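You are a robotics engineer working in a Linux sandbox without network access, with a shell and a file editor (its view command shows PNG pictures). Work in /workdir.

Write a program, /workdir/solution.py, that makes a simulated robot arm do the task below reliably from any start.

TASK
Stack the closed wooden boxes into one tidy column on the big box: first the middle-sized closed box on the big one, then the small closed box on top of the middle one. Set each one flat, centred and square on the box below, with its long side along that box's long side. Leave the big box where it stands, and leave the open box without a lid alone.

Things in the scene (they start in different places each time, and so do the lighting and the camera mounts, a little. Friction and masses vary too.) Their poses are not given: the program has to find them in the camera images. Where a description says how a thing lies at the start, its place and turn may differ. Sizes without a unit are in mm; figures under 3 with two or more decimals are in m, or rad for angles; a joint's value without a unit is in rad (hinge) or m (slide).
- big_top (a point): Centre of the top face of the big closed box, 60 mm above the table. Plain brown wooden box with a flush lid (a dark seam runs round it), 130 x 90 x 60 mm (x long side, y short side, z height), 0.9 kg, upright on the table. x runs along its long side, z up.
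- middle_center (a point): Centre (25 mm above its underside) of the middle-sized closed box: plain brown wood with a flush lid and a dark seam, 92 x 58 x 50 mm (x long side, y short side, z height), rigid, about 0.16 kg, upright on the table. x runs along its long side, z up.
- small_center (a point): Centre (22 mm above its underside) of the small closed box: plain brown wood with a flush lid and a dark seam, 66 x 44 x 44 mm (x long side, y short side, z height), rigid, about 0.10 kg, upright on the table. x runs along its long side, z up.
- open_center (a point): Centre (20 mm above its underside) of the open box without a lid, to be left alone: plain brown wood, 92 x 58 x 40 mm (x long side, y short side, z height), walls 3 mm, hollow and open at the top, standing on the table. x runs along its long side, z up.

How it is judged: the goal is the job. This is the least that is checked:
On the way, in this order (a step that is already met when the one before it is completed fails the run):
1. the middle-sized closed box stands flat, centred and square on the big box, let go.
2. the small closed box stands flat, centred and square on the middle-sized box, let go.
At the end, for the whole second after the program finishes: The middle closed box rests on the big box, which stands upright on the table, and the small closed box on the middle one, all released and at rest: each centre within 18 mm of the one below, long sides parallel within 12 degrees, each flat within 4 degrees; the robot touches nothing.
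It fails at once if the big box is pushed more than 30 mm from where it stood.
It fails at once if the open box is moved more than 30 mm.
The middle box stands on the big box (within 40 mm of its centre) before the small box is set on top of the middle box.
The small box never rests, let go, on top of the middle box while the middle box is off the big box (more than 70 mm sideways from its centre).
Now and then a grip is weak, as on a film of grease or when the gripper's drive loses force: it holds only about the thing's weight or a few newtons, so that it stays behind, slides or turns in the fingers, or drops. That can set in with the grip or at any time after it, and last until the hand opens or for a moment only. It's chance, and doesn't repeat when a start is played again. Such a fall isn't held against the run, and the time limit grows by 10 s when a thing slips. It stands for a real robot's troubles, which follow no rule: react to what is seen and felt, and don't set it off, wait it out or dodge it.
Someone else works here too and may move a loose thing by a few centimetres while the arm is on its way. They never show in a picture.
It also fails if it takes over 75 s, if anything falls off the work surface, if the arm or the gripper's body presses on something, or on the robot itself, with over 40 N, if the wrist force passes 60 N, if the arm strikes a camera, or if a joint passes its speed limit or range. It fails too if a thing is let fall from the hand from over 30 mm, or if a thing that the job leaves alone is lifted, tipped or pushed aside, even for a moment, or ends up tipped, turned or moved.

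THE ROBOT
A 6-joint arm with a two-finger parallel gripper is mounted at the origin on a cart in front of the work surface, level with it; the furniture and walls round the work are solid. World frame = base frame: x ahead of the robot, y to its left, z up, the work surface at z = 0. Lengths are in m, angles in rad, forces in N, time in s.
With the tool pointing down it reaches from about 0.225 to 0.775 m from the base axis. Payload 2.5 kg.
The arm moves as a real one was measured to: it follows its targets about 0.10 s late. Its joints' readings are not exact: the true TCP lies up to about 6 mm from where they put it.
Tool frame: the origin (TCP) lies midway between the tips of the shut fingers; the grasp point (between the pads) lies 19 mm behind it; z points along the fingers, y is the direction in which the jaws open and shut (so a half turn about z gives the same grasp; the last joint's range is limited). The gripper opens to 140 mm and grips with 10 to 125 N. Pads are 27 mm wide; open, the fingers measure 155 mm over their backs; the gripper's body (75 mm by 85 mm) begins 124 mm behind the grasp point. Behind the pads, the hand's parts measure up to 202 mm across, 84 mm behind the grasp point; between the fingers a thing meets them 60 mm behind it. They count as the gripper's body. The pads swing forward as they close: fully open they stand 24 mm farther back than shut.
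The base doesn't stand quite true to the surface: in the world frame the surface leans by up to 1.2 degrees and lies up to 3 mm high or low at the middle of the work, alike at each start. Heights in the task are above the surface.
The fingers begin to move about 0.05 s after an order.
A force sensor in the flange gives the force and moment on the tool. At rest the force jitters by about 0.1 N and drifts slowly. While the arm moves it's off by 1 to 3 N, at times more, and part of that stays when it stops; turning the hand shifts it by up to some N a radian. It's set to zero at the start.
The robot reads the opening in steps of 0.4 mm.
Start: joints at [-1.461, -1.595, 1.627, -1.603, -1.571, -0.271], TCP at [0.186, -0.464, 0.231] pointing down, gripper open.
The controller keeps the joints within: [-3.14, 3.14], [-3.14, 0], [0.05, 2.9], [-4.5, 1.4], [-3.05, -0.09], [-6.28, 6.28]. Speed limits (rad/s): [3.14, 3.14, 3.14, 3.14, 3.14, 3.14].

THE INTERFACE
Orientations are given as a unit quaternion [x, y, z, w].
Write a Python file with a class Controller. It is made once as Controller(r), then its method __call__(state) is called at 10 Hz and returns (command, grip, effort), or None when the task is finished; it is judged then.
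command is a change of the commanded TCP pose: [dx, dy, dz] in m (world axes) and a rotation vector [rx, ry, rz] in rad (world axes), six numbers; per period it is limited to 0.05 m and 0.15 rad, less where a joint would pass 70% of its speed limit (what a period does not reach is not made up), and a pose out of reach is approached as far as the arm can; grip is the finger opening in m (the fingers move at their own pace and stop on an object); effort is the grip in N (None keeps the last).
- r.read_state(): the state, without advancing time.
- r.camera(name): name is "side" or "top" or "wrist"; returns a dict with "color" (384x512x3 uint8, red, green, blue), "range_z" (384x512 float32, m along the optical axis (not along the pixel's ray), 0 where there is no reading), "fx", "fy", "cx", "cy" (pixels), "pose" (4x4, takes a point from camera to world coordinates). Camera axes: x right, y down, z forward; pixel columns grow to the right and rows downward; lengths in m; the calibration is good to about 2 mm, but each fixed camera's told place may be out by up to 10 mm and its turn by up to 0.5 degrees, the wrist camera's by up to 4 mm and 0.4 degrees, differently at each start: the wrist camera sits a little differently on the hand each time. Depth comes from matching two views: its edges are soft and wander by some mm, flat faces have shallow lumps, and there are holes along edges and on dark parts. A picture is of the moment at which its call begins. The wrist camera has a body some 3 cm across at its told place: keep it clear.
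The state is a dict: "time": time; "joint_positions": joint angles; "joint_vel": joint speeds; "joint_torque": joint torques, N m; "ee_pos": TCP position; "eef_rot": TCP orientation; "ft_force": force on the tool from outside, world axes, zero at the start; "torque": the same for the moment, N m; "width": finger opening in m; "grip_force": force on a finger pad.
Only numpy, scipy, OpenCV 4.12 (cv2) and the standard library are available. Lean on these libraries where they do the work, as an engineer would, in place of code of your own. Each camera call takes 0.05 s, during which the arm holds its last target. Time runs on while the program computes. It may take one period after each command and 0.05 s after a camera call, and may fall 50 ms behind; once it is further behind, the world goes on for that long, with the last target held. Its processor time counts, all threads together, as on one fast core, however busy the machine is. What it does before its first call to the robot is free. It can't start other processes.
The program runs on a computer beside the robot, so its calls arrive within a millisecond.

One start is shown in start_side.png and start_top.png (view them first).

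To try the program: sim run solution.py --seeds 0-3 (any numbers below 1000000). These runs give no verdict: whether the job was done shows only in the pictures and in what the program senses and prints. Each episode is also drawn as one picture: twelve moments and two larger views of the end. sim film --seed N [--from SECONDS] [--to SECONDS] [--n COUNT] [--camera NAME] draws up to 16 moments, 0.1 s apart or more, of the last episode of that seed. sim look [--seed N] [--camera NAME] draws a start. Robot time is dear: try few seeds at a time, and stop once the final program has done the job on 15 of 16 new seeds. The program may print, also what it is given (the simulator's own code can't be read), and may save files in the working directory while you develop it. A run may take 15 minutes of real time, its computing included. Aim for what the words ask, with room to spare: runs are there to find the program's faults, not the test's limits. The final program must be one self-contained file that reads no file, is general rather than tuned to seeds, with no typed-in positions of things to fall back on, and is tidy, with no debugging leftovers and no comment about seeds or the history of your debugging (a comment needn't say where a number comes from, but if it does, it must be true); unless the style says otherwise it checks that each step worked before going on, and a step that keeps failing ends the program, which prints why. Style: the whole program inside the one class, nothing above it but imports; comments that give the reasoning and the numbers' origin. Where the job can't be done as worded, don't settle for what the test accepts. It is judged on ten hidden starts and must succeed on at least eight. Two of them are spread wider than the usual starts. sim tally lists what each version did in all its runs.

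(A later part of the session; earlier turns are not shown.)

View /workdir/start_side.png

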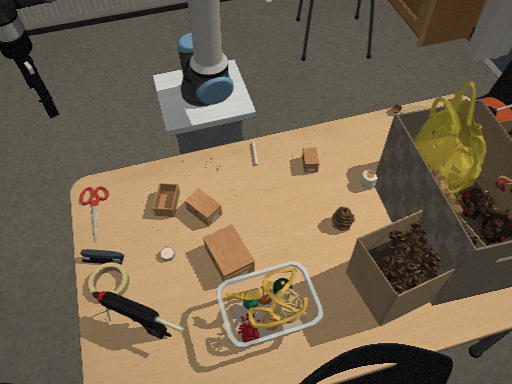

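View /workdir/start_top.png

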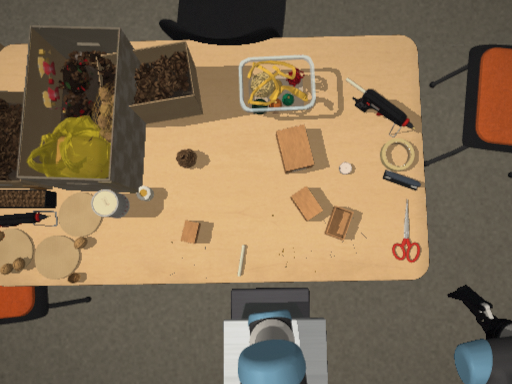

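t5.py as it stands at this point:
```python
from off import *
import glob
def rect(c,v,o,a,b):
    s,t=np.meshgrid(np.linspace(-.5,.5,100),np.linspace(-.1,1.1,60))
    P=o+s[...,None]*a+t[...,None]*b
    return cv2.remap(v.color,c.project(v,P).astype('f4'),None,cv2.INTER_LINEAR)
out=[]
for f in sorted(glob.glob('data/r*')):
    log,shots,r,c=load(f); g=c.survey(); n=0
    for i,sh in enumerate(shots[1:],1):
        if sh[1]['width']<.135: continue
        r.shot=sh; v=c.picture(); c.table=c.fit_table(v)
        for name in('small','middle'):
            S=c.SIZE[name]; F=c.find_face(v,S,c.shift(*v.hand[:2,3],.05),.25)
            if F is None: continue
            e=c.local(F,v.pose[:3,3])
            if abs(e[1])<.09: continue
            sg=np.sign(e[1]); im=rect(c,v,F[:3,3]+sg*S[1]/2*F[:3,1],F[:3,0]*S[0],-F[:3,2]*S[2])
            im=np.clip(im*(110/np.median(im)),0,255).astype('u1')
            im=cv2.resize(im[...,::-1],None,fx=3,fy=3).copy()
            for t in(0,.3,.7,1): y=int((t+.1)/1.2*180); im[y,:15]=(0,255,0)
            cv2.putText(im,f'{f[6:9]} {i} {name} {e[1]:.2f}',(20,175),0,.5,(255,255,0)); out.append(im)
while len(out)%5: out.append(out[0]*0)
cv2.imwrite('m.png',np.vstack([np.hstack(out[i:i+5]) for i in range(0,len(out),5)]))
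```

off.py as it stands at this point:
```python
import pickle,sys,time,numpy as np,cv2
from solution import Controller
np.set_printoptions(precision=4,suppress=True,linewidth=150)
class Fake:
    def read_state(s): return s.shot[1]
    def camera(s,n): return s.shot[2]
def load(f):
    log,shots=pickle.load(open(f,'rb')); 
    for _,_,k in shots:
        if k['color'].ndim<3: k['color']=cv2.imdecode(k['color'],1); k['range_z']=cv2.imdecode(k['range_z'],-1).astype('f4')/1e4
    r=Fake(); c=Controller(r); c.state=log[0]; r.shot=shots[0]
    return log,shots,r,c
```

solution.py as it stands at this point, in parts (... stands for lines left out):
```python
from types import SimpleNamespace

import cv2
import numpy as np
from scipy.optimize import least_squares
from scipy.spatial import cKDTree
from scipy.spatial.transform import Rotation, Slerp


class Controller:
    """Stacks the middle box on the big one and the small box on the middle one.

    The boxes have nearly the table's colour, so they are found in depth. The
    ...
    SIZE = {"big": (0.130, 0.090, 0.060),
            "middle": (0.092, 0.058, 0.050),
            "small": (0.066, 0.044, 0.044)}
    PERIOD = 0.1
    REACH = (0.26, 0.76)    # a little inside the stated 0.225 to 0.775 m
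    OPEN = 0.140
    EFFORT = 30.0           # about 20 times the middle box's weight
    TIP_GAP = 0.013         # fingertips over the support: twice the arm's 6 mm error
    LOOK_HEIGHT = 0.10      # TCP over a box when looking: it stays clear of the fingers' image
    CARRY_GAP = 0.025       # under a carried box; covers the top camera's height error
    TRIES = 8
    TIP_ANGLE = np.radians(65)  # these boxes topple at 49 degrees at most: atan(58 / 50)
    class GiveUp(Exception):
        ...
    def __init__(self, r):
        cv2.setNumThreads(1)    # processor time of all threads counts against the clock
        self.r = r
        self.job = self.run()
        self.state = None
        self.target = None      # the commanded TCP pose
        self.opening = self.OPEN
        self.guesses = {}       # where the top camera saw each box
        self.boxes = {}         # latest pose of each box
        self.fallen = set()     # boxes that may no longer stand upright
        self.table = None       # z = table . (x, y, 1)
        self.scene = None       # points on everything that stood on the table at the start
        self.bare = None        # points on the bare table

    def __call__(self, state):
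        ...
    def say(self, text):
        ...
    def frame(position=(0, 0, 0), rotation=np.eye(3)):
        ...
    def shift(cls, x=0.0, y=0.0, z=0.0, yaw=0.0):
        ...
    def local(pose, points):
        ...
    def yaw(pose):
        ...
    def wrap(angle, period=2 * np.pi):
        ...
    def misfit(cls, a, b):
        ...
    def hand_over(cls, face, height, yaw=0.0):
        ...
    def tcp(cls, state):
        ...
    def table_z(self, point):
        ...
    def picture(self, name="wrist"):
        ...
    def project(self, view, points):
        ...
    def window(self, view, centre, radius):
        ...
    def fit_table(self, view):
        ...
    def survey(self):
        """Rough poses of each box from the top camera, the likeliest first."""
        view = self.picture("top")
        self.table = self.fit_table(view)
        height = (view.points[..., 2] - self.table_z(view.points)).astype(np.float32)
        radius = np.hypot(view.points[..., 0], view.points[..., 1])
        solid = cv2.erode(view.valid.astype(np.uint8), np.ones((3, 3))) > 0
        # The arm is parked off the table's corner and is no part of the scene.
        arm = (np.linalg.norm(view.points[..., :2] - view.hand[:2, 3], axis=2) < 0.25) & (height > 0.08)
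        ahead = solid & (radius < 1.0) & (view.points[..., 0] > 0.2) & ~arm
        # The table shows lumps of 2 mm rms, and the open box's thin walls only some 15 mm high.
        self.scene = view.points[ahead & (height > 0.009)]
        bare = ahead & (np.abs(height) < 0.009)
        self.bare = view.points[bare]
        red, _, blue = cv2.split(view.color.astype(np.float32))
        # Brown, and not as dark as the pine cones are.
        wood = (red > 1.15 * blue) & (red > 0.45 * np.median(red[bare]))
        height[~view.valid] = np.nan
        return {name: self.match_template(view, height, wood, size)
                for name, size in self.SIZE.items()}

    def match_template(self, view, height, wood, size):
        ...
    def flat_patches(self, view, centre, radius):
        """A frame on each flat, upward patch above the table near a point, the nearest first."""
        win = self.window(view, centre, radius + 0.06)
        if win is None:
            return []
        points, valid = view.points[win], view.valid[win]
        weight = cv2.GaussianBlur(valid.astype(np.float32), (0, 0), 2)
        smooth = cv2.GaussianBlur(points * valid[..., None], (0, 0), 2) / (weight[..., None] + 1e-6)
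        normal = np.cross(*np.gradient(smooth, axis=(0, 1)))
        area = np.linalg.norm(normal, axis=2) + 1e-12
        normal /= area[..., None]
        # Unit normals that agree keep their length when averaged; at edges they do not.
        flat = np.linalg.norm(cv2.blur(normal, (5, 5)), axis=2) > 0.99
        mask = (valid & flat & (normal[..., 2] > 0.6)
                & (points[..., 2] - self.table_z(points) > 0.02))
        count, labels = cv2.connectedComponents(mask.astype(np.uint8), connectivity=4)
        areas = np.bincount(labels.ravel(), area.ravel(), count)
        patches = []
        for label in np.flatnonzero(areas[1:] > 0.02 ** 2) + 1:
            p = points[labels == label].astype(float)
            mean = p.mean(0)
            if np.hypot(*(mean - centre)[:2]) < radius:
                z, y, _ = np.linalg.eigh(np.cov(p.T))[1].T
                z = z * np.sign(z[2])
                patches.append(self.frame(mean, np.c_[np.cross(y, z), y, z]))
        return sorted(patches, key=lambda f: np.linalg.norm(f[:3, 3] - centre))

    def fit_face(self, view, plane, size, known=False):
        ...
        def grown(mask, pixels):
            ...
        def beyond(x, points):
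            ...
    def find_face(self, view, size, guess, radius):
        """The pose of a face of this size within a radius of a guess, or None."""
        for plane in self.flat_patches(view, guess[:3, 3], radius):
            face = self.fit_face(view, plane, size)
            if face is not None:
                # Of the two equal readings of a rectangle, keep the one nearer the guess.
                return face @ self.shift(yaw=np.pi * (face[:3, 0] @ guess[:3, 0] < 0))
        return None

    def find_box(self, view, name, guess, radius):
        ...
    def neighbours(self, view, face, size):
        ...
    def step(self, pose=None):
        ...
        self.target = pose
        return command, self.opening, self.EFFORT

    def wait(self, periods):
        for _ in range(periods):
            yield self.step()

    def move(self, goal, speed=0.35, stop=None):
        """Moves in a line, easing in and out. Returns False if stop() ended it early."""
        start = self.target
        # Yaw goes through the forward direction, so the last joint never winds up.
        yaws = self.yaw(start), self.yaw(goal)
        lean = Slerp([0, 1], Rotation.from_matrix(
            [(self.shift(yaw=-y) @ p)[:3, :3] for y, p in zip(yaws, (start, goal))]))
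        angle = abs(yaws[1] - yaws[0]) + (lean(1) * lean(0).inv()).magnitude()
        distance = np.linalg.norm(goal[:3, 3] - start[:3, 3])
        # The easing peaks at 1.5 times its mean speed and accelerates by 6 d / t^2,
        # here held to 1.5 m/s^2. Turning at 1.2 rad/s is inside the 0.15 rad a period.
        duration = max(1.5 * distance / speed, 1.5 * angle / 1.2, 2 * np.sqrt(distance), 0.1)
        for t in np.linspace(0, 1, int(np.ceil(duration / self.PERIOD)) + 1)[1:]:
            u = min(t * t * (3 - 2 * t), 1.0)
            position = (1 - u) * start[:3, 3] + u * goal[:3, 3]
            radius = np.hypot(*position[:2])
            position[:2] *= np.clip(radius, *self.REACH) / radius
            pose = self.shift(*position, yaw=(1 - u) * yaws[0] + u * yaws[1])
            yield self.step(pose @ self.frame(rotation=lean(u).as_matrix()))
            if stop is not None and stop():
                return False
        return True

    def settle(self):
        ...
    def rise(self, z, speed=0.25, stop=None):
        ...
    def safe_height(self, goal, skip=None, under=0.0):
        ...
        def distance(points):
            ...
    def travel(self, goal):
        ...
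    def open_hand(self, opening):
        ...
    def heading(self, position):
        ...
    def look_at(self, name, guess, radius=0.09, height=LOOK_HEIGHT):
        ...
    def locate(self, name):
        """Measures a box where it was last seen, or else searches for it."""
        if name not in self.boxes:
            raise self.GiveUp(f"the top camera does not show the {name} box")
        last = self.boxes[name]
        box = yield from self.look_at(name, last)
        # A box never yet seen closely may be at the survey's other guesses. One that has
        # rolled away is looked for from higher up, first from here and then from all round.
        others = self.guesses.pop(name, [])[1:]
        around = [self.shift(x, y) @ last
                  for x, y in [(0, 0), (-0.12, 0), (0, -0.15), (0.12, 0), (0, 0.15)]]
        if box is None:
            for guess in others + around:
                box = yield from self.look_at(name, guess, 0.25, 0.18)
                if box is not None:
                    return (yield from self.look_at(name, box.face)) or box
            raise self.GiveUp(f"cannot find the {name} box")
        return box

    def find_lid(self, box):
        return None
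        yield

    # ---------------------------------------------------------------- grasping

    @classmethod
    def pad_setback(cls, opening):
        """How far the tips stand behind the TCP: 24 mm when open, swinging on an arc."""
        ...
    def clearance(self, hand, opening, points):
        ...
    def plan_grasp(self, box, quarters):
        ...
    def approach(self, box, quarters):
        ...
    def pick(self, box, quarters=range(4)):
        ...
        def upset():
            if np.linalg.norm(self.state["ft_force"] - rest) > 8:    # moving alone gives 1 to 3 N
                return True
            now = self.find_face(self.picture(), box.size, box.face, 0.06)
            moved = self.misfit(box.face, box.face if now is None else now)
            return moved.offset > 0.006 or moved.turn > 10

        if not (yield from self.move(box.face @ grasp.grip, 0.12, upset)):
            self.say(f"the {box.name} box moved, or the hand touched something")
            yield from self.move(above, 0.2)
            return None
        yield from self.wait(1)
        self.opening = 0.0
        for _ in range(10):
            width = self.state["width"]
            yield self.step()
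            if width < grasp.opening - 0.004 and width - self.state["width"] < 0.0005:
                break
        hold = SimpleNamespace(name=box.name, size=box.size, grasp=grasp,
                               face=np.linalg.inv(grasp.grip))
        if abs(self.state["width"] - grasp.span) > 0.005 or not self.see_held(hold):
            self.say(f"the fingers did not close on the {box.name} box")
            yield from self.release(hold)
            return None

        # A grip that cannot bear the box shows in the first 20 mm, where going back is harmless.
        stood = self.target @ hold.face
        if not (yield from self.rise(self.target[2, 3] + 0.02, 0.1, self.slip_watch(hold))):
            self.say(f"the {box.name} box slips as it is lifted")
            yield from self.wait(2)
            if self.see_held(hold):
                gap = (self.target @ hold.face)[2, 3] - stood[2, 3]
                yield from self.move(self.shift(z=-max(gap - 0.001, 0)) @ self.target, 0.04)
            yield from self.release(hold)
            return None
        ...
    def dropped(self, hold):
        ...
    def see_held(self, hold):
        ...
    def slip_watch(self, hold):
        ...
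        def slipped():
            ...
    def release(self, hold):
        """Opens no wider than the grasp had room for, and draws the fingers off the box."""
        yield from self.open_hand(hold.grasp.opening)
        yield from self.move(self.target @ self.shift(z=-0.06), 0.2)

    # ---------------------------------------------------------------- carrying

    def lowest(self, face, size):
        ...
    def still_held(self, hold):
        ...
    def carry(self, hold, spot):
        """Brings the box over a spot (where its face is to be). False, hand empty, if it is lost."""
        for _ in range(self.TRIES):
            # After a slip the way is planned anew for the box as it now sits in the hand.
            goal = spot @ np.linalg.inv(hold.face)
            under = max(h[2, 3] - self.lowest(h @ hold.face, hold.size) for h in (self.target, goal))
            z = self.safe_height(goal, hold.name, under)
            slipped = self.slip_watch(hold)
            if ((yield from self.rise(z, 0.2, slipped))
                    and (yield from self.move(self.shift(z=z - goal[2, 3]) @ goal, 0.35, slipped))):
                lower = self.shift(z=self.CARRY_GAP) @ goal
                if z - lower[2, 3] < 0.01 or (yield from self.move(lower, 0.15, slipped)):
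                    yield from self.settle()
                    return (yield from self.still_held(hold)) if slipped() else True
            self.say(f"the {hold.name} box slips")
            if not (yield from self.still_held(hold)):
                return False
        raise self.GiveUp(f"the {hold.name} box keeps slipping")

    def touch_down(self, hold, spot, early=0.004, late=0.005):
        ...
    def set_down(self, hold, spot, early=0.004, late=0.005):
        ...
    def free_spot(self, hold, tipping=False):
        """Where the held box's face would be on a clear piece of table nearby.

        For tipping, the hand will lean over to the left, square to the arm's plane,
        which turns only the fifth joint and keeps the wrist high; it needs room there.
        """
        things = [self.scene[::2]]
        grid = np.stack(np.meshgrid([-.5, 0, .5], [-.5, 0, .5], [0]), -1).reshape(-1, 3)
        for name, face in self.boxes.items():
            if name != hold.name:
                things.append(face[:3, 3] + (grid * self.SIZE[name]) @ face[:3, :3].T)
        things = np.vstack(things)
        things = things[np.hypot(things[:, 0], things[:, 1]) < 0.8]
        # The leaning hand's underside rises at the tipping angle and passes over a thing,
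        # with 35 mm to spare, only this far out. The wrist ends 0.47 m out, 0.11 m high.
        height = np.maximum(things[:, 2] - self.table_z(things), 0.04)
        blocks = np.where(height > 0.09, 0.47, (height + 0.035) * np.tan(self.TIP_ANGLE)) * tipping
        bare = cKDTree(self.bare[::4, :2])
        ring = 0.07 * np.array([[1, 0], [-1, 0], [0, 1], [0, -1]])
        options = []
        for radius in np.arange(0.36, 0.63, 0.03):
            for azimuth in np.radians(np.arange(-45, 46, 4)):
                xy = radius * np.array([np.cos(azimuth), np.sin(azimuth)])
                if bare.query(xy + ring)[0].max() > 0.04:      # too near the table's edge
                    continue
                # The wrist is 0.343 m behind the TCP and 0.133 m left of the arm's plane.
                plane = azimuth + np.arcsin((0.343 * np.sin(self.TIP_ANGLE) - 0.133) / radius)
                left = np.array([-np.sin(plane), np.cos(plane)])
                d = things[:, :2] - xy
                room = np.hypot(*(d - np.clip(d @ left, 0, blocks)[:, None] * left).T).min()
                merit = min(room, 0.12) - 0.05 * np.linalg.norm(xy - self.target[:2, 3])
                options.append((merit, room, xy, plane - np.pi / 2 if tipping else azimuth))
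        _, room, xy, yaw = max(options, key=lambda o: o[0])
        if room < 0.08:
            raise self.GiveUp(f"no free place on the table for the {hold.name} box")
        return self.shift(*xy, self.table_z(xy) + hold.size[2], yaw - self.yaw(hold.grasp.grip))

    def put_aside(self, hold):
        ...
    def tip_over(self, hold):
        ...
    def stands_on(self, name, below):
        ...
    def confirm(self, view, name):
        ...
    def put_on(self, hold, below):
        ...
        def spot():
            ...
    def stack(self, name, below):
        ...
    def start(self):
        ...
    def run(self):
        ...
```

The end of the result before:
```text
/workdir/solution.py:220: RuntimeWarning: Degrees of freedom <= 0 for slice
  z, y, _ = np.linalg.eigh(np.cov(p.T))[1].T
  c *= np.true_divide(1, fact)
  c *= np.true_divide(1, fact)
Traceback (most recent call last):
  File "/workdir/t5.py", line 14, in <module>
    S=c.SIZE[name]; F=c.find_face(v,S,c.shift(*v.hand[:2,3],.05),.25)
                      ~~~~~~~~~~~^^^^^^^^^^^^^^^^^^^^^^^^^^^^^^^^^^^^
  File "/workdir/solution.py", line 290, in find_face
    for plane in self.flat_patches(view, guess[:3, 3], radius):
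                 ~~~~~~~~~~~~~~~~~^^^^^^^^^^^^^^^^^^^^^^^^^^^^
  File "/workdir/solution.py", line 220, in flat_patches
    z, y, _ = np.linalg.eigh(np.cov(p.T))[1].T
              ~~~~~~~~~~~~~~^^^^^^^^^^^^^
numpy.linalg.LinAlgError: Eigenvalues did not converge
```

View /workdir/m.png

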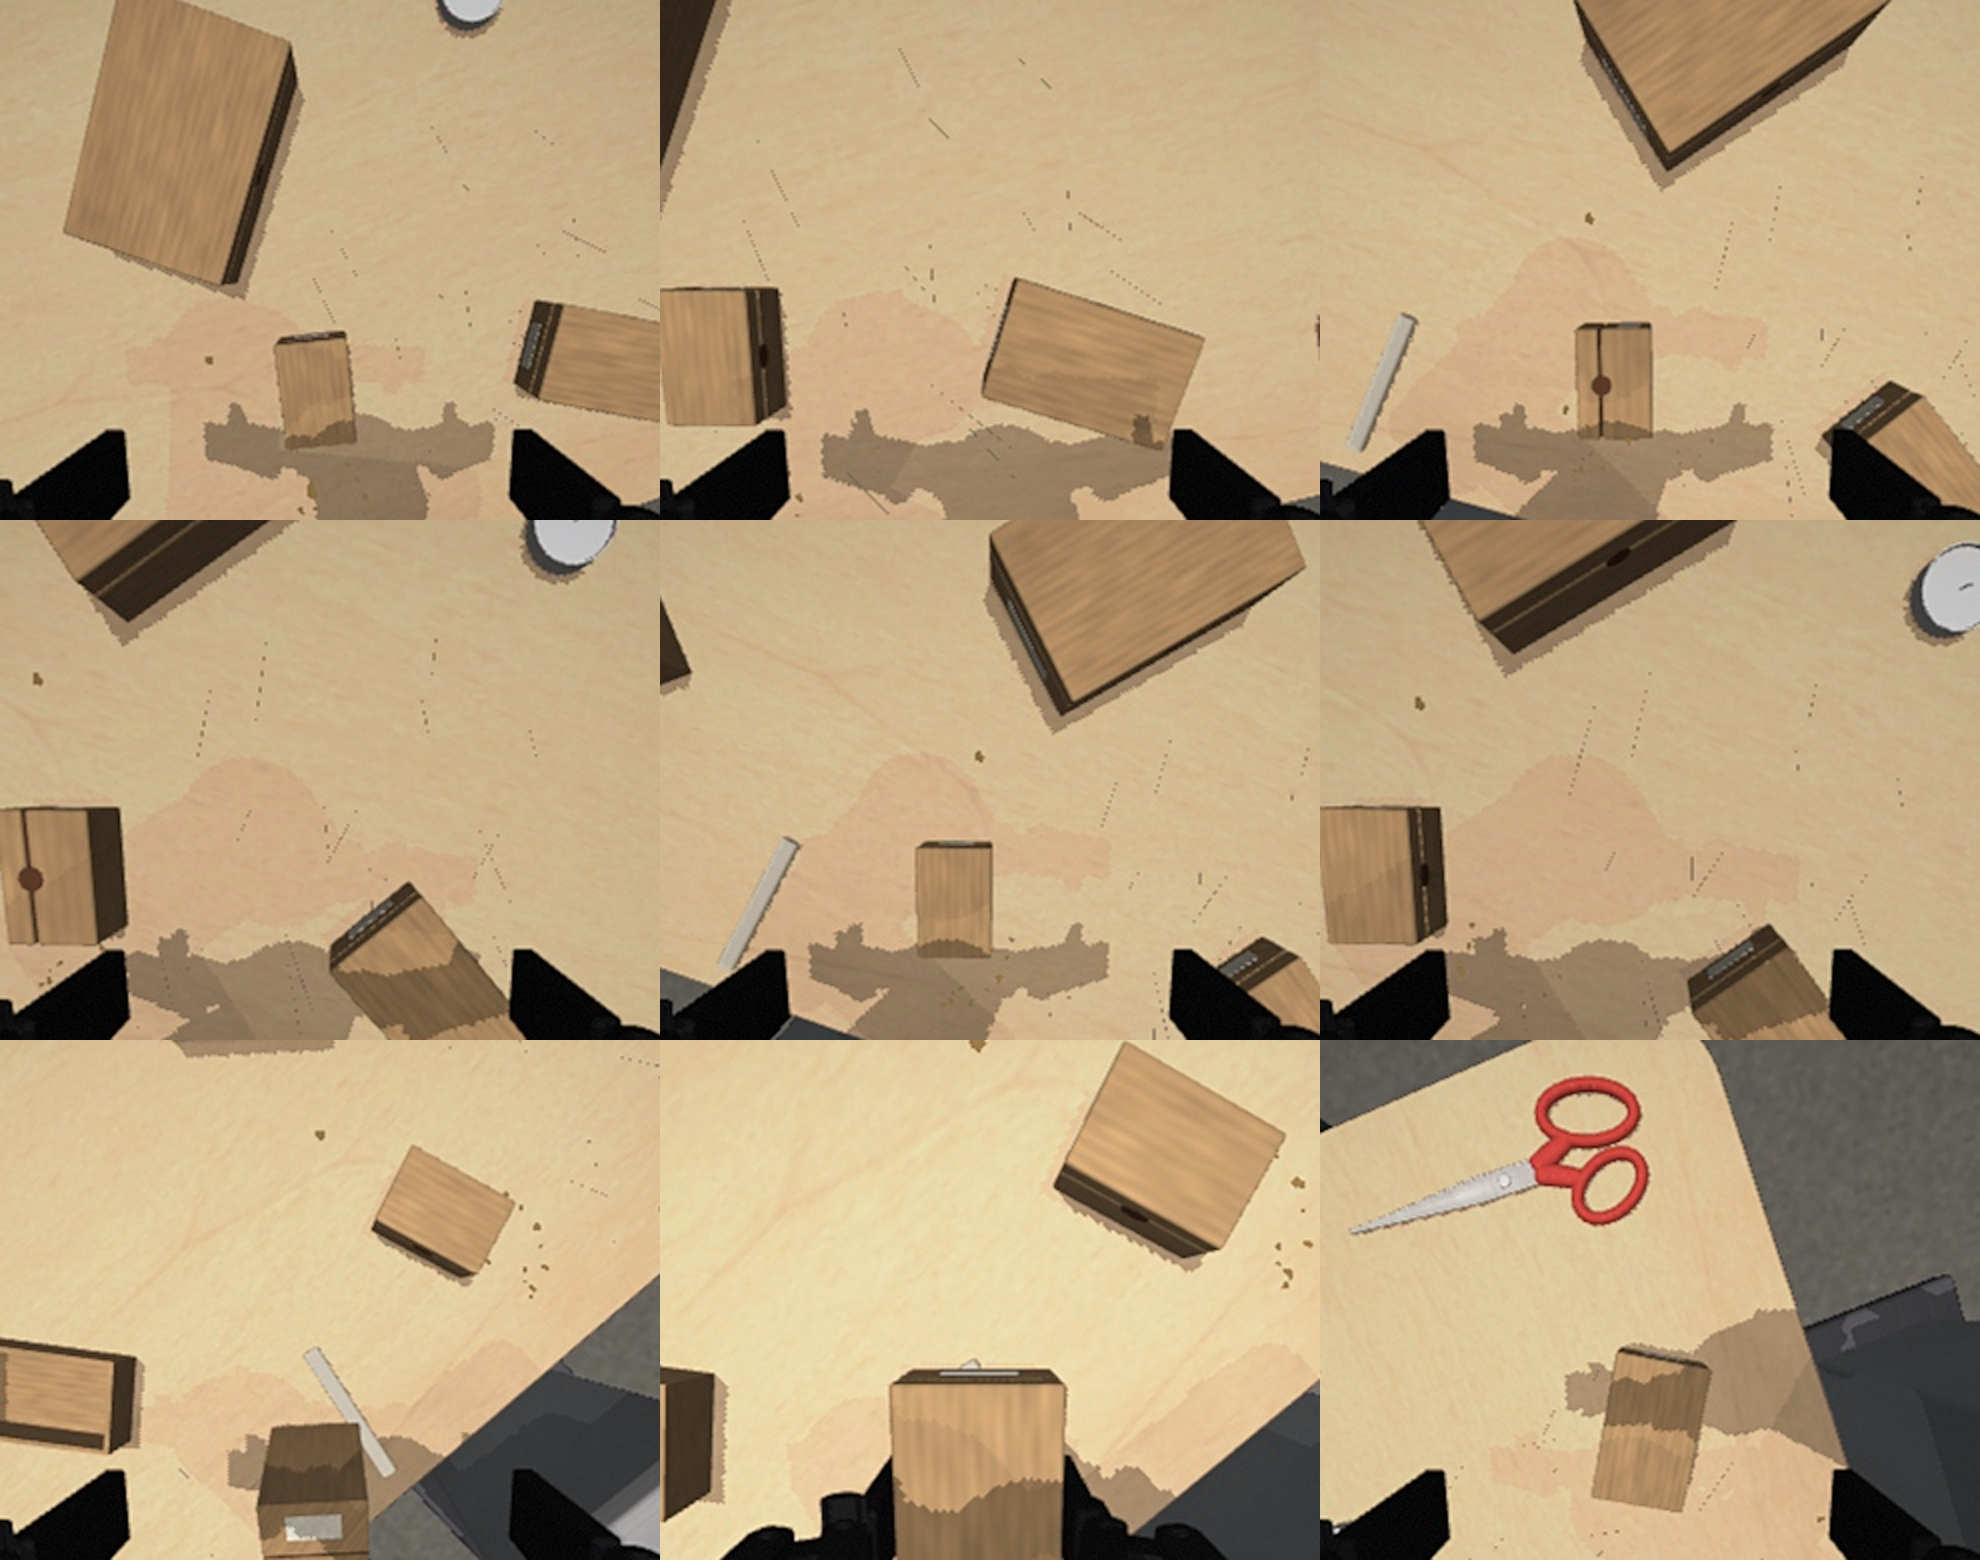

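```bash
cd /workdir; python3 - <<'E'
s=open('solution.py').read()
def rep(a,b):
    global s
    assert s.count(a)==1,a
    s=s.replace(a,b)
rep("""        area = np.linalg.norm(normal, axis=2) + 1e-12
        normal /= area[..., None]
""","""        normal /= np.linalg.norm(normal, axis=2, keepdims=True) + 1e-12
""")
rep("""        mask = (valid & flat & (normal[..., 2] > 0.6)
                & (points[..., 2] - self.table_z(points) > 0.02))
        count, labels = cv2.connectedComponents(mask.astype(np.uint8), connectivity=4)
        areas = np.bincount(labels.ravel(), area.ravel(), count)
        patches = []
        for label in np.flatnonzero(areas[1:] > 0.02 ** 2) + 1:
""","""        # Anything more than 70 mm behind the TCP is the hand itself.
        mask = (valid & flat & (normal[..., 2] > 0.6) & (self.local(view.hand, points)[..., 2] > -0.07)
                & (points[..., 2] - self.table_z(points) > 0.02))
        _, labels = cv2.connectedComponents(mask.astype(np.uint8), connectivity=4)
        patches = []
        for label in np.flatnonzero(np.bincount(labels.ravel())[1:] > 150) + 1:
""")
open('solution.py','w').write(s)
E
python3 t5.py
```

View /workdir/m.png

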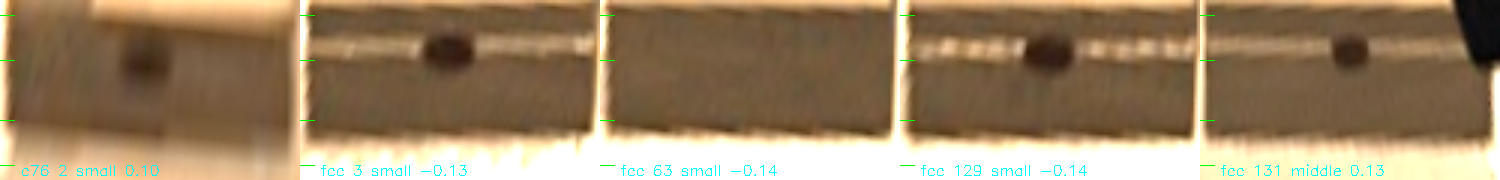

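```bash
cd /workdir; python3 - <<'E'
s=open('solution.py').read()
def rep(a,b):
    global s
    assert s.count(a)==1,a
    s=s.replace(a,b)
rep("""                # Of the two equal readings of a rectangle, keep the one nearer the guess.
                return face @ self.shift(yaw=np.pi * (face[:3, 0] @ guess[:3, 0] < 0))
""","""                # Of a rectangle's two equal readings, or a square's four, take the guess's.
                period = np.pi / 2 if size[0] == size[1] else np.pi
                turn = self.yaw(np.linalg.inv(face) @ guess)
                return face @ self.shift(yaw=period * np.round(turn / period))
""")
rep('''    def find_lid(self, box):
        return None
        yield
''','''    def sample(self, view, image, face, points):
        """An image's values at a grid of points given in a face's frame."""
        pixels = self.project(view, points @ face[:3, :3].T + face[:3, 3])
        return cv2.remap(image.astype(np.float32), pixels.astype(np.float32), None, cv2.INTER_LINEAR)

    def seam_contrast(self, box, quarter):
        """How dark a thin line runs across the upper face near the edge a quarter turn points at.

        In pictures of the boxes the seam lies about 15 mm from the lid's face.
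        """
        length, width = box.size[quarter % 2], box.size[1 - quarter % 2]
        x, y = np.meshgrid(length / 2 - np.arange(0.005, 0.025, 0.0005),
                           np.linspace(-0.4, 0.4, 30) * width)
        red = self.sample(box.view, box.view.color[..., 0], box.face @ self.shift(yaw=quarter * np.pi / 2),
                          np.dstack([x, y, 0 * x]))
        line = np.median(red, axis=0) + 1
        # Darker than both sides, 3 mm away: the edge of a shadow is not.
        return np.max(1 - line[6:-6] / np.minimum(line[:-12], line[12:]))

    def upside_down(self, box):
        """Looks at a long side: the round dark seal on the seam belongs in its upper half."""
        long, short, high = box.size
        aside = [self.hand_over(self.shift(*box.face[:3, 3], self.yaw(box.face)), 0.05)
                 @ self.shift(-0.03, y) for y in (0.14, -0.14)]
        for goal in sorted(aside, key=lambda g: (self.safe_height(g), abs(np.hypot(*g[:2, 3]) - 0.5))):
            yield from self.travel(goal)
            view = self.picture()
            side = np.sign(self.local(box.face, view.pose[:3, 3])[1]) * short / 2
            x, z = np.meshgrid(np.linspace(-0.02, 0.02, 21), np.linspace(0, -high, 30))
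            grid = np.dstack([x, side + 0 * x, z])
            green = self.sample(view, view.color[..., 1], box.face, grid) + 1
            seen = np.median(self.sample(view, self.local(box.face, view.points), box.face, grid), axis=1)
            # The seal is darker than the wood to its left and right. Depth tells its height.
            contrast = 1 - green[:, 9:12].mean(1) / np.minimum(green[:, :4].mean(1), green[:, -4:].mean(1))
            contrast[np.abs(seen[:, 1] - side) > 0.006] = 0
            row = contrast.argmax()
            self.say(f"SEAL {contrast[row]:.2f} {seen[row]} {z[row,0]}")
            if contrast[row] > 0.2:
                return seen[row, 2] < -high / 2
        self.say(f"cannot see a side of the {box.name} box; taking it to be lid up")
        return False

    def find_lid(self, box):
        """For a box that has fallen: the grasps' quarter turns to tip it by, or None if upright."""
        contrasts = [self.seam_contrast(box, quarter) for quarter in range(4)]
        self.say(f"SEAM {np.round(contrasts, 2)} {box.size}")
        if box.size != self.SIZE[box.name] or max(contrasts) > 0.25:
            return [int(np.argmax(contrasts))]
        return [1, 3] if (yield from self.upside_down(box)) else None
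''')
a=s.index("        # The easing peaks"); b=s.index("            position = (1 - u)")
s=s[:a]+'''        # A steady pace, at most 1.4 rad/s (a period allows 0.15 rad), with ramps of about 1 m/s^2.
        duration = max(distance / speed, angle / 1.4, np.sqrt(distance), self.PERIOD)
        ramp = max(distance / duration, 0.25 * angle / duration, 0.15)
        steps = np.convolve(*(np.ones(int(np.ceil(t / self.PERIOD))) for t in (duration, ramp)))
        for u in np.minimum(np.cumsum(steps) / steps.sum(), 1.0):
'''+s[b:]
rep("""        bare = cKDTree(self.bare[::4, :2])
        ring = 0.07 * np.array([[1, 0], [-1, 0], [0, 1], [0, -1]])
""","")
rep("if bare.query(xy + ring)[0].max() > 0.04:      # too near the table's edge","if cv2.pointPolygonTest(self.outline, tuple(1000 * xy), True) < 100:")
rep("                    continue\n                # The wrist is","                    continue    # a box let go within 100 mm of the edge might fall off\n                # The wrist is")
rep("from scipy.spatial import cKDTree\n","")
rep("        self.bare = None        # points on the bare table","        self.outline = None     # of the table, in mm")
rep("        self.bare = view.points[bare]\n","""        inner = cv2.erode(bare.astype(np.uint8), np.ones((3, 3))) > 0
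        self.outline = cv2.convexHull(1000 * view.points[inner][:, :2].astype(np.float32))
""")
rep("""        yield from self.release(hold)
        self.boxes[hold.name] = spot
""","""        yield from self.open_hand(hold.grasp.opening)
        # Straightening up in the same plane keeps the wrist over the room that was checked.
        yield from self.move(self.shift(z=0.12) @ spot @ np.linalg.inv(hold.face))
        self.boxes[hold.name] = self.shift(*spot[:2, 3], self.table_z(spot[:3, 3]) + max(hold.size[:2]),
                                           self.yaw(spot))
""")
rep("def move(self, goal, speed=0.35,","def move(self, goal, speed=0.3,")
rep("@ goal, 0.35, slipped","@ goal, 0.3, slipped")
open('solution.py','w').write(s)
E
cat > exp1.py <<'E'
_B2=Controller
class Controller(_B2):
    def run(s):
        s.start(); yield from s.locate('big')
        name,q=CASE
        if name=='small': yield from s.stack('middle','big')
        box=yield from s.locate(name)
        s.fallen.add(name)
        hold=yield from s.pick(box,[q])
        if hold: yield from s.tip_over(hold)
        s.say('tipped')
        if name=='middle': yield from s.stack('middle','big')
        yield from s.stack('small','middle')
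E
(cat solution.py devtail.py exp1.py; echo "CASE=('small',1)") > dev.py; sim run dev.py --seeds 4
(cat solution.py devtail.py exp1.py; echo "CASE=('middle',0)") > dev.py; sim run dev.py --seeds 3
```

```text
seed 4: ran (41.98 s, 0.73 s of it while the program computed)
  peaks (forces smoothed over 0.04 s; joint_speed as a share of its limit): {'wrist_N': 10.61, 'joint_speed': 0.46}
  printed:
     12.8 s  the middle box stands on the big box
     26.0 s  tipped
     27.7 s  SEAM [0.   0.2  0.01 0.03] (0.066, 0.044, 0.044)
     28.8 s  SEAL 0.06 [ 0.00028513  0.02279397 -0.00549251] -0.007586206896551723
     30.8 s  SEAL 0.06 [-0.00056622 -0.01995341 -0.0402854 ] -0.03489655172413793
     30.8 s  cannot see a side of the small box; taking it to be lid up
     40.2 s  the small box stands on the middle box
    data/radf5d16c.pkl
seed 4 drawn, picture: /workdir/pics/film_13_4.png
1 run
seed 3: ran (56.05 s, 0.8 s of it while the program computed)
  peaks (forces smoothed over 0.04 s; joint_speed as a share of its limit): {'wrist_N': 11.27, 'joint_speed': 0.45}; upsets: ['middle_box was moved 25 mm at 1.7 s']
  printed:
     14.7 s  tipped
     15.4 s  SEAM [0.01 0.02 0.02 0.3 ] (0.058, 0.05, 0.092)
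     15.4 s  the middle box has toppled
     32.5 s  SEAM [0.01 0.03 0.01 0.04] (0.092, 0.058, 0.05)
     34.3 s  SEAL 0.48 [ 0.00026717 -0.02925205 -0.01488972] -0.015517241379310346
     43.1 s  the middle box stands on the big box
     54.1 s  the small box stands on the middle box
    data/rbea3f211.pkl
seed 3 drawn, picture: /workdir/pics/film_14_3.png
1 run
```

```bash
cd /workdir; cat > t6.py <<'E'
from off import *
import glob
from types import SimpleNamespace as N
out=[]
def sc(c,box,q):
    length, width = box.size[q % 2], box.size[1 - q % 2]
    x, y = np.meshgrid(length / 2 - np.arange(0.005, 0.025, 0.0005), np.linspace(-0.42, 0.42, 30) * width)
    g = c.sample(box.view, box.view.color[..., 1], box.face @ c.shift(yaw=q * np.pi / 2), np.dstack([x, y, 0 * x]))+1
    d=1-g[:,6:-6]/np.minimum(g[:,:-12],g[:,12:])
    return np.median(d.max(1))
for f in sorted(glob.glob('data/r*')):
    log,shots,r,c=load(f); g=c.survey(); c.fallen={'small','middle'}
    for i,sh in enumerate(shots[1:],1):
        if sh[1]['width']<.135: continue
        r.shot=sh; v=c.picture(); c.table=c.fit_table(v)
        for name in('small','middle'):
            b=c.find_box(v,name,c.shift(*v.hand[:2,3],.05),.07)
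            if b is None: continue
            a=np.array([c.seam_contrast(b,q) for q in range(4)]); e=np.array([sc(c,b,q) for q in range(4)])
            print(f[6:9],i,name,b.size,a.round(2),e.round(2))
            if e.max()>.12:
                u,w=c.project(v,b.face[:3,3]).astype(int); out.append(cv2.resize(v.color[w-40:w+40,u-40:u+40,::-1],None,fx=5,fy=5,interpolation=0))
cv2.imwrite('m.png',np.hstack(out))
E
python3 t6.py
```

View /workdir/m.png

```text
25b 2 middle (0.092, 0.058, 0.05) [0.01 0.03 0.01 0.03] [0.01 0.06 0.02 0.04]
25b 17 middle (0.092, 0.058, 0.05) [0.   0.04 0.01 0.03] [0.01 0.06 0.02 0.04]
25b 55 middle (0.092, 0.058, 0.05) [ 0.01  0.07 -0.    0.03] [0.03 0.05 0.01 0.04]
25b 56 small (0.066, 0.044, 0.044) [0.01 0.03 0.   0.04] [0.03 0.06 0.01 0.05]
25b 89 small (0.066, 0.044, 0.044) [0.01 0.13 0.   0.07] [0.03 0.05 0.01 0.06]
52f 2 middle (0.092, 0.058, 0.05) [0.01 0.04 0.   0.02] [0.01 0.05 0.   0.03]
52f 36 middle (0.092, 0.058, 0.05) [0.01 0.02 0.   0.02] [0.01 0.06 0.02 0.04]
52f 37 small (0.066, 0.044, 0.044) [ 0.01  0.05 -0.    0.01] [0.02 0.06 0.01 0.05]
52f 61 small (0.066, 0.044, 0.044) [0.01 0.05 0.01 0.02] [0.01 0.06 0.01 0.04]
52f 62 small (0.066, 0.044, 0.044) [0.   0.05 0.01 0.03] [0.01 0.05 0.01 0.03]
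588 2 middle (0.092, 0.058, 0.05) [0.   0.02 0.01 0.02] [0.01 0.03 0.01 0.04]
588 41 middle (0.092, 0.058, 0.05) [0.   0.02 0.01 0.03] [0.   0.03 0.02 0.04]
588 42 small (0.066, 0.044, 0.044) [0.   0.09 0.01 0.09] [0.   0.04 0.02 0.03]
588 77 small (0.066, 0.044, 0.044) [0.   0.05 0.   0.02] [0.   0.05 0.01 0.04]
588 77 middle (0.058, 0.05, 0.092) [0.   0.04 0.   0.02] [0.01 0.05 0.01 0.03]
adf 2 middle (0.092, 0.058, 0.05) [-0.    0.05  0.01  0.02] [0.01 0.03 0.01 0.04]
adf 36 middle (0.092, 0.058, 0.05) [-0.    0.04  0.01  0.02] [0.01 0.03 0.01 0.04]
adf 37 small (0.066, 0.044, 0.044) [0.   0.02 0.   0.03] [0.01 0.03 0.01 0.04]
adf 68 small (0.066, 0.044, 0.044) [0.   0.2  0.01 0.01] [0.01 0.41 0.02 0.04]
adf 108 small (0.066, 0.044, 0.044) [0.01 0.27 0.   0.04] [0.02 0.37 0.01 0.03]
bea 2 middle (0.092, 0.058, 0.05) [0.01 0.03 0.01 0.02] [0.   0.04 0.01 0.03]
bea 33 middle (0.058, 0.05, 0.092) [0.02 0.28 0.04 0.01] [0.05 0.37 0.06 0.03]
bea 84 middle (0.092, 0.058, 0.05) [0.   0.02 0.   0.03] [0.01 0.05 0.01 0.03]
bea 119 middle (0.092, 0.058, 0.05) [0.01 0.02 0.   0.03] [0.01 0.04 0.07 0.03]
bea 120 small (0.066, 0.044, 0.044) [0.   0.02 0.01 0.02] [0.01 0.03 0.01 0.03]
bea 160 small (0.066, 0.044, 0.044) [0.   0.02 0.01 0.03] [0.01 0.03 0.01 0.04]
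bea 160 middle (0.058, 0.05, 0.092) [0.   0.02 0.01 0.02] [0.01 0.03 0.01 0.04]
c76 2 middle (0.092, 0.058, 0.05) [0.02 0.03 0.01 0.09] [0.02 0.05 0.01 0.04]
c76 33 middle (0.092, 0.058, 0.05) [0.01 0.03 0.01 0.02] [0.02 0.05 0.02 0.05]
c76 34 small (0.066, 0.044, 0.044) [0.   0.03 0.   0.03] [0.01 0.05 0.01 0.05]
c76 69 small (0.066, 0.044, 0.044) [0.04 0.03 0.01 0.07] [0.03 0.05 0.01 0.07]
fcc 2 small (0.066, 0.044, 0.044) [ 0.01  0.02 -0.    0.03] [0.01 0.03 0.02 0.03]
fcc 3 middle (0.092, 0.058, 0.05) [0.02 0.03 0.01 0.04] [0.01 0.06 0.01 0.05]
fcc 4 small (0.066, 0.044, 0.044) [ 0.    0.02 -0.    0.03] [0.01 0.04 0.02 0.04]
fcc 62 small (0.066, 0.044, 0.044) [0.01 0.5  0.   0.03] [0.01 0.58 0.01 0.04]
fcc 63 middle (0.092, 0.058, 0.05) [0.01 0.02 0.   0.08] [0.01 0.06 0.01 0.05]
fcc 64 small (0.066, 0.044, 0.044) [ 0.    0.46 -0.01  0.03] [0.01 0.52 0.02 0.05]
fcc 128 small (0.066, 0.044, 0.044) [ 0.    0.03 -0.    0.02] [0.01 0.04 0.02 0.03]
fcc 130 middle (0.092, 0.058, 0.05) [0.   0.04 0.   0.05] [0.01 0.06 0.02 0.05]
fcc 132 middle (0.092, 0.058, 0.05) [0.   0.03 0.   0.04] [0.01 0.06 0.02 0.05]
fcc 176 middle (0.058, 0.05, 0.092) [0.04 0.42 0.03 0.03] [0.03 0.41 0.05 0.05]
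```

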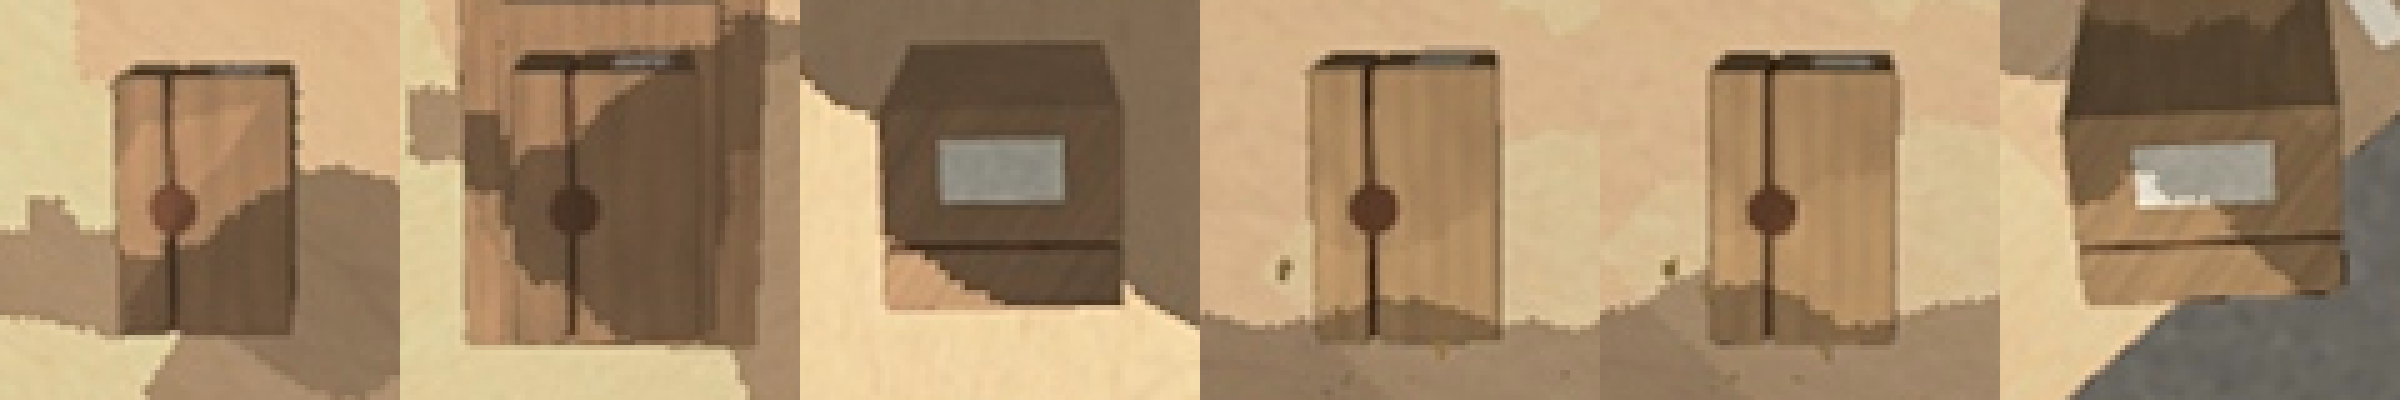

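```bash
cd /workdir; python3 - <<'E'
s=open('solution.py').read()
def rep(a,b):
    global s
    assert s.count(a)==1,a
    s=s.replace(a,b)
a=s.index("        red = self.sample(box.view"); b=s.index("    def upside_down")
s=s[:a]+'''        face = box.face @ self.shift(yaw=quarter * np.pi / 2)
        green = self.sample(box.view, box.view.color[..., 1], face, np.dstack([x, y, 0 * x])) + 1
        # Darker than both sides, 3 mm away, in most rows: the edge of a shadow is not.
        dip = 1 - green[:, 6:-6] / np.minimum(green[:, :-12], green[:, 12:])
        return np.median(dip.max(1))

'''+s[b:]
rep("        if box.size != self.SIZE[box.name] or max(contrasts) > 0.25:","        # Measured: plain wood gives up to 0.07, the seam 0.37 or more.\n        if box.size != self.SIZE[box.name] or max(contrasts) > 0.18:")
a=s.index("        last = self.boxes[name]\n"); b=s.index("    def sample(")
s=s[:a]+'''        last = self.boxes[name]
        box = yield from self.look_at(name, last)
        # A box not yet seen closely may be at the survey's other guesses; any other has fallen
        # if it is missing or lower. It is sought from higher up, from here and then all round.
        others = self.guesses.pop(name, None)
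        if others is None and name != "big" and (box is None or box.face[2, 3] < last[2, 3] - 0.02):
            self.fallen.add(name)
        if box is not None:
            return box
        around = [self.shift(x, y) @ last
                  for x, y in [(0, 0), (-0.12, 0), (0, -0.15), (0.12, 0), (0, 0.15)]]
        for guess in around[:1] + (others or [])[1:] + around[1:]:
            box = yield from self.look_at(name, guess, 0.25, 0.18)
            if box is not None:
                return (yield from self.look_at(name, box.face)) or box
        raise self.GiveUp(f"cannot find the {name} box")

'''+s[b:]
open('solution.py','w').write(s)
E
cat > exp2.py <<'E'
_B2=Controller
class Controller(_B2):
    first=True
    def set_down(s,hold,spot,*a):
        if s.first and hold.name==CASE[0]:
            s.first=False
            yield from s.move(spot@s.shift(CASE[1],CASE[2],.025,CASE[3])@np.linalg.inv(hold.face))
            yield from s.move(spot@s.shift(CASE[1],CASE[2],.012,CASE[3])@np.linalg.inv(hold.face))
            yield from s.settle(); s.say('letting go'); s.opening=.14
            yield from s.wait(6); s.opening=0.
            yield from s.rise(s.target[2,3]+.07); yield from s.wait(3)
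            yield from s.still_held(hold)
        else: yield from super().set_down(hold,spot,*a)
E
run(){ (cat solution.py devtail.py exp2.py; echo "CASE=$1") > dev.py; sim run dev.py --seeds $2; }
run "('small',0,.034,0)" 4; run "('middle',0,.052,0)" 6; run "('middle',-.075,.0,.3)" 7;  run "('small',-.055,.0,0)" 3
```

```text
seed 4: ran (65.45 s, 1.0 s of it while the program computed)
  peaks (forces smoothed over 0.04 s; joint_speed as a share of its limit): {'wrist_N': 15.1, 'joint_speed': 0.42}
  printed:
     12.9 s  the middle box stands on the big box
     20.4 s  the middle box is not where it was
     23.9 s  letting go
     25.8 s  the small box has dropped
     29.6 s  SEAM [0.02 0.04 0.01 0.36] (0.066, 0.044, 0.044)
     29.6 s  the small box has toppled
     40.2 s  SEAM [0.01 0.04 0.01 0.34] (0.066, 0.044, 0.044)
     40.2 s  the small box has toppled
     53.1 s  SEAM [0.01 0.03 0.01 0.03] (0.066, 0.044, 0.044)
     54.1 s  SEAL 0.46 [ 0.0001251   0.02254477 -0.0167335 ] -0.01820689655172414
     63.4 s  the small box stands on the middle box
    data/radf5d16c.pkl
seed 4 drawn, picture: /workdir/pics/film_15_4.png
1 run
seed 6: ran (23.23 s, 0.73 s of it while the program computed)
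  peaks (forces smoothed over 0.04 s; joint_speed as a share of its limit): {'wrist_N': 6.8, 'joint_speed': 0.24}
  printed:
     11.2 s  letting go
     13.1 s  the middle box has dropped
     21.9 s  giving up: cannot find the middle box
    data/rfcc2cd0f.pkl
seed 6 drawn, picture: /workdir/pics/film_16_6.png
1 run
seed 7: ran (61.82 s, 1.12 s of it while the program computed)
  peaks (forces smoothed over 0.04 s; joint_speed as a share of its limit): {'wrist_N': 10.85, 'joint_speed': 0.44}
  printed:
     11.3 s  letting go
     13.2 s  the middle box has dropped
     17.6 s  SEAM [0.2  0.02 0.04 0.56] (0.058, 0.05, 0.092)
     17.6 s  the middle box has toppled
     37.1 s  SEAM [0.01 0.04 0.01 0.05] (0.092, 0.058, 0.05)
     38.9 s  SEAL 0.59 [-0.00048637 -0.02685702 -0.01531067] -0.010344827586206898
     48.8 s  the middle box stands on the big box
     59.7 s  the small box stands on the middle box
    data/rc768793f.pkl
seed 7 drawn, picture: /workdir/pics/film_17_7.png
1 run
seed 3: ran (58.47 s, 0.92 s of it while the program computed)
  peaks (forces smoothed over 0.04 s; joint_speed as a share of its limit): {'wrist_N': 11.53, 'joint_speed': 0.45}; upsets: ['middle_box was moved 25 mm at 1.6 s']
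  printed:
     13.1 s  the middle box stands on the big box
     22.1 s  letting go
     24.0 s  the small box has dropped
     28.5 s  SEAM [0.01 0.36 0.01 0.04] (0.066, 0.044, 0.044)
     28.5 s  the small box has toppled
     45.9 s  SEAM [0.01 0.03 0.01 0.04] (0.066, 0.044, 0.044)
     46.9 s  SEAL 0.54 [-6.4227184e-05 -2.1124957e-02 -1.1151007e-02] -0.00910344827586207
     56.5 s  the small box stands on the middle box
    data/rbea3f211.pkl
seed 3 drawn, picture: /workdir/pics/film_18_3.png
1 run
```

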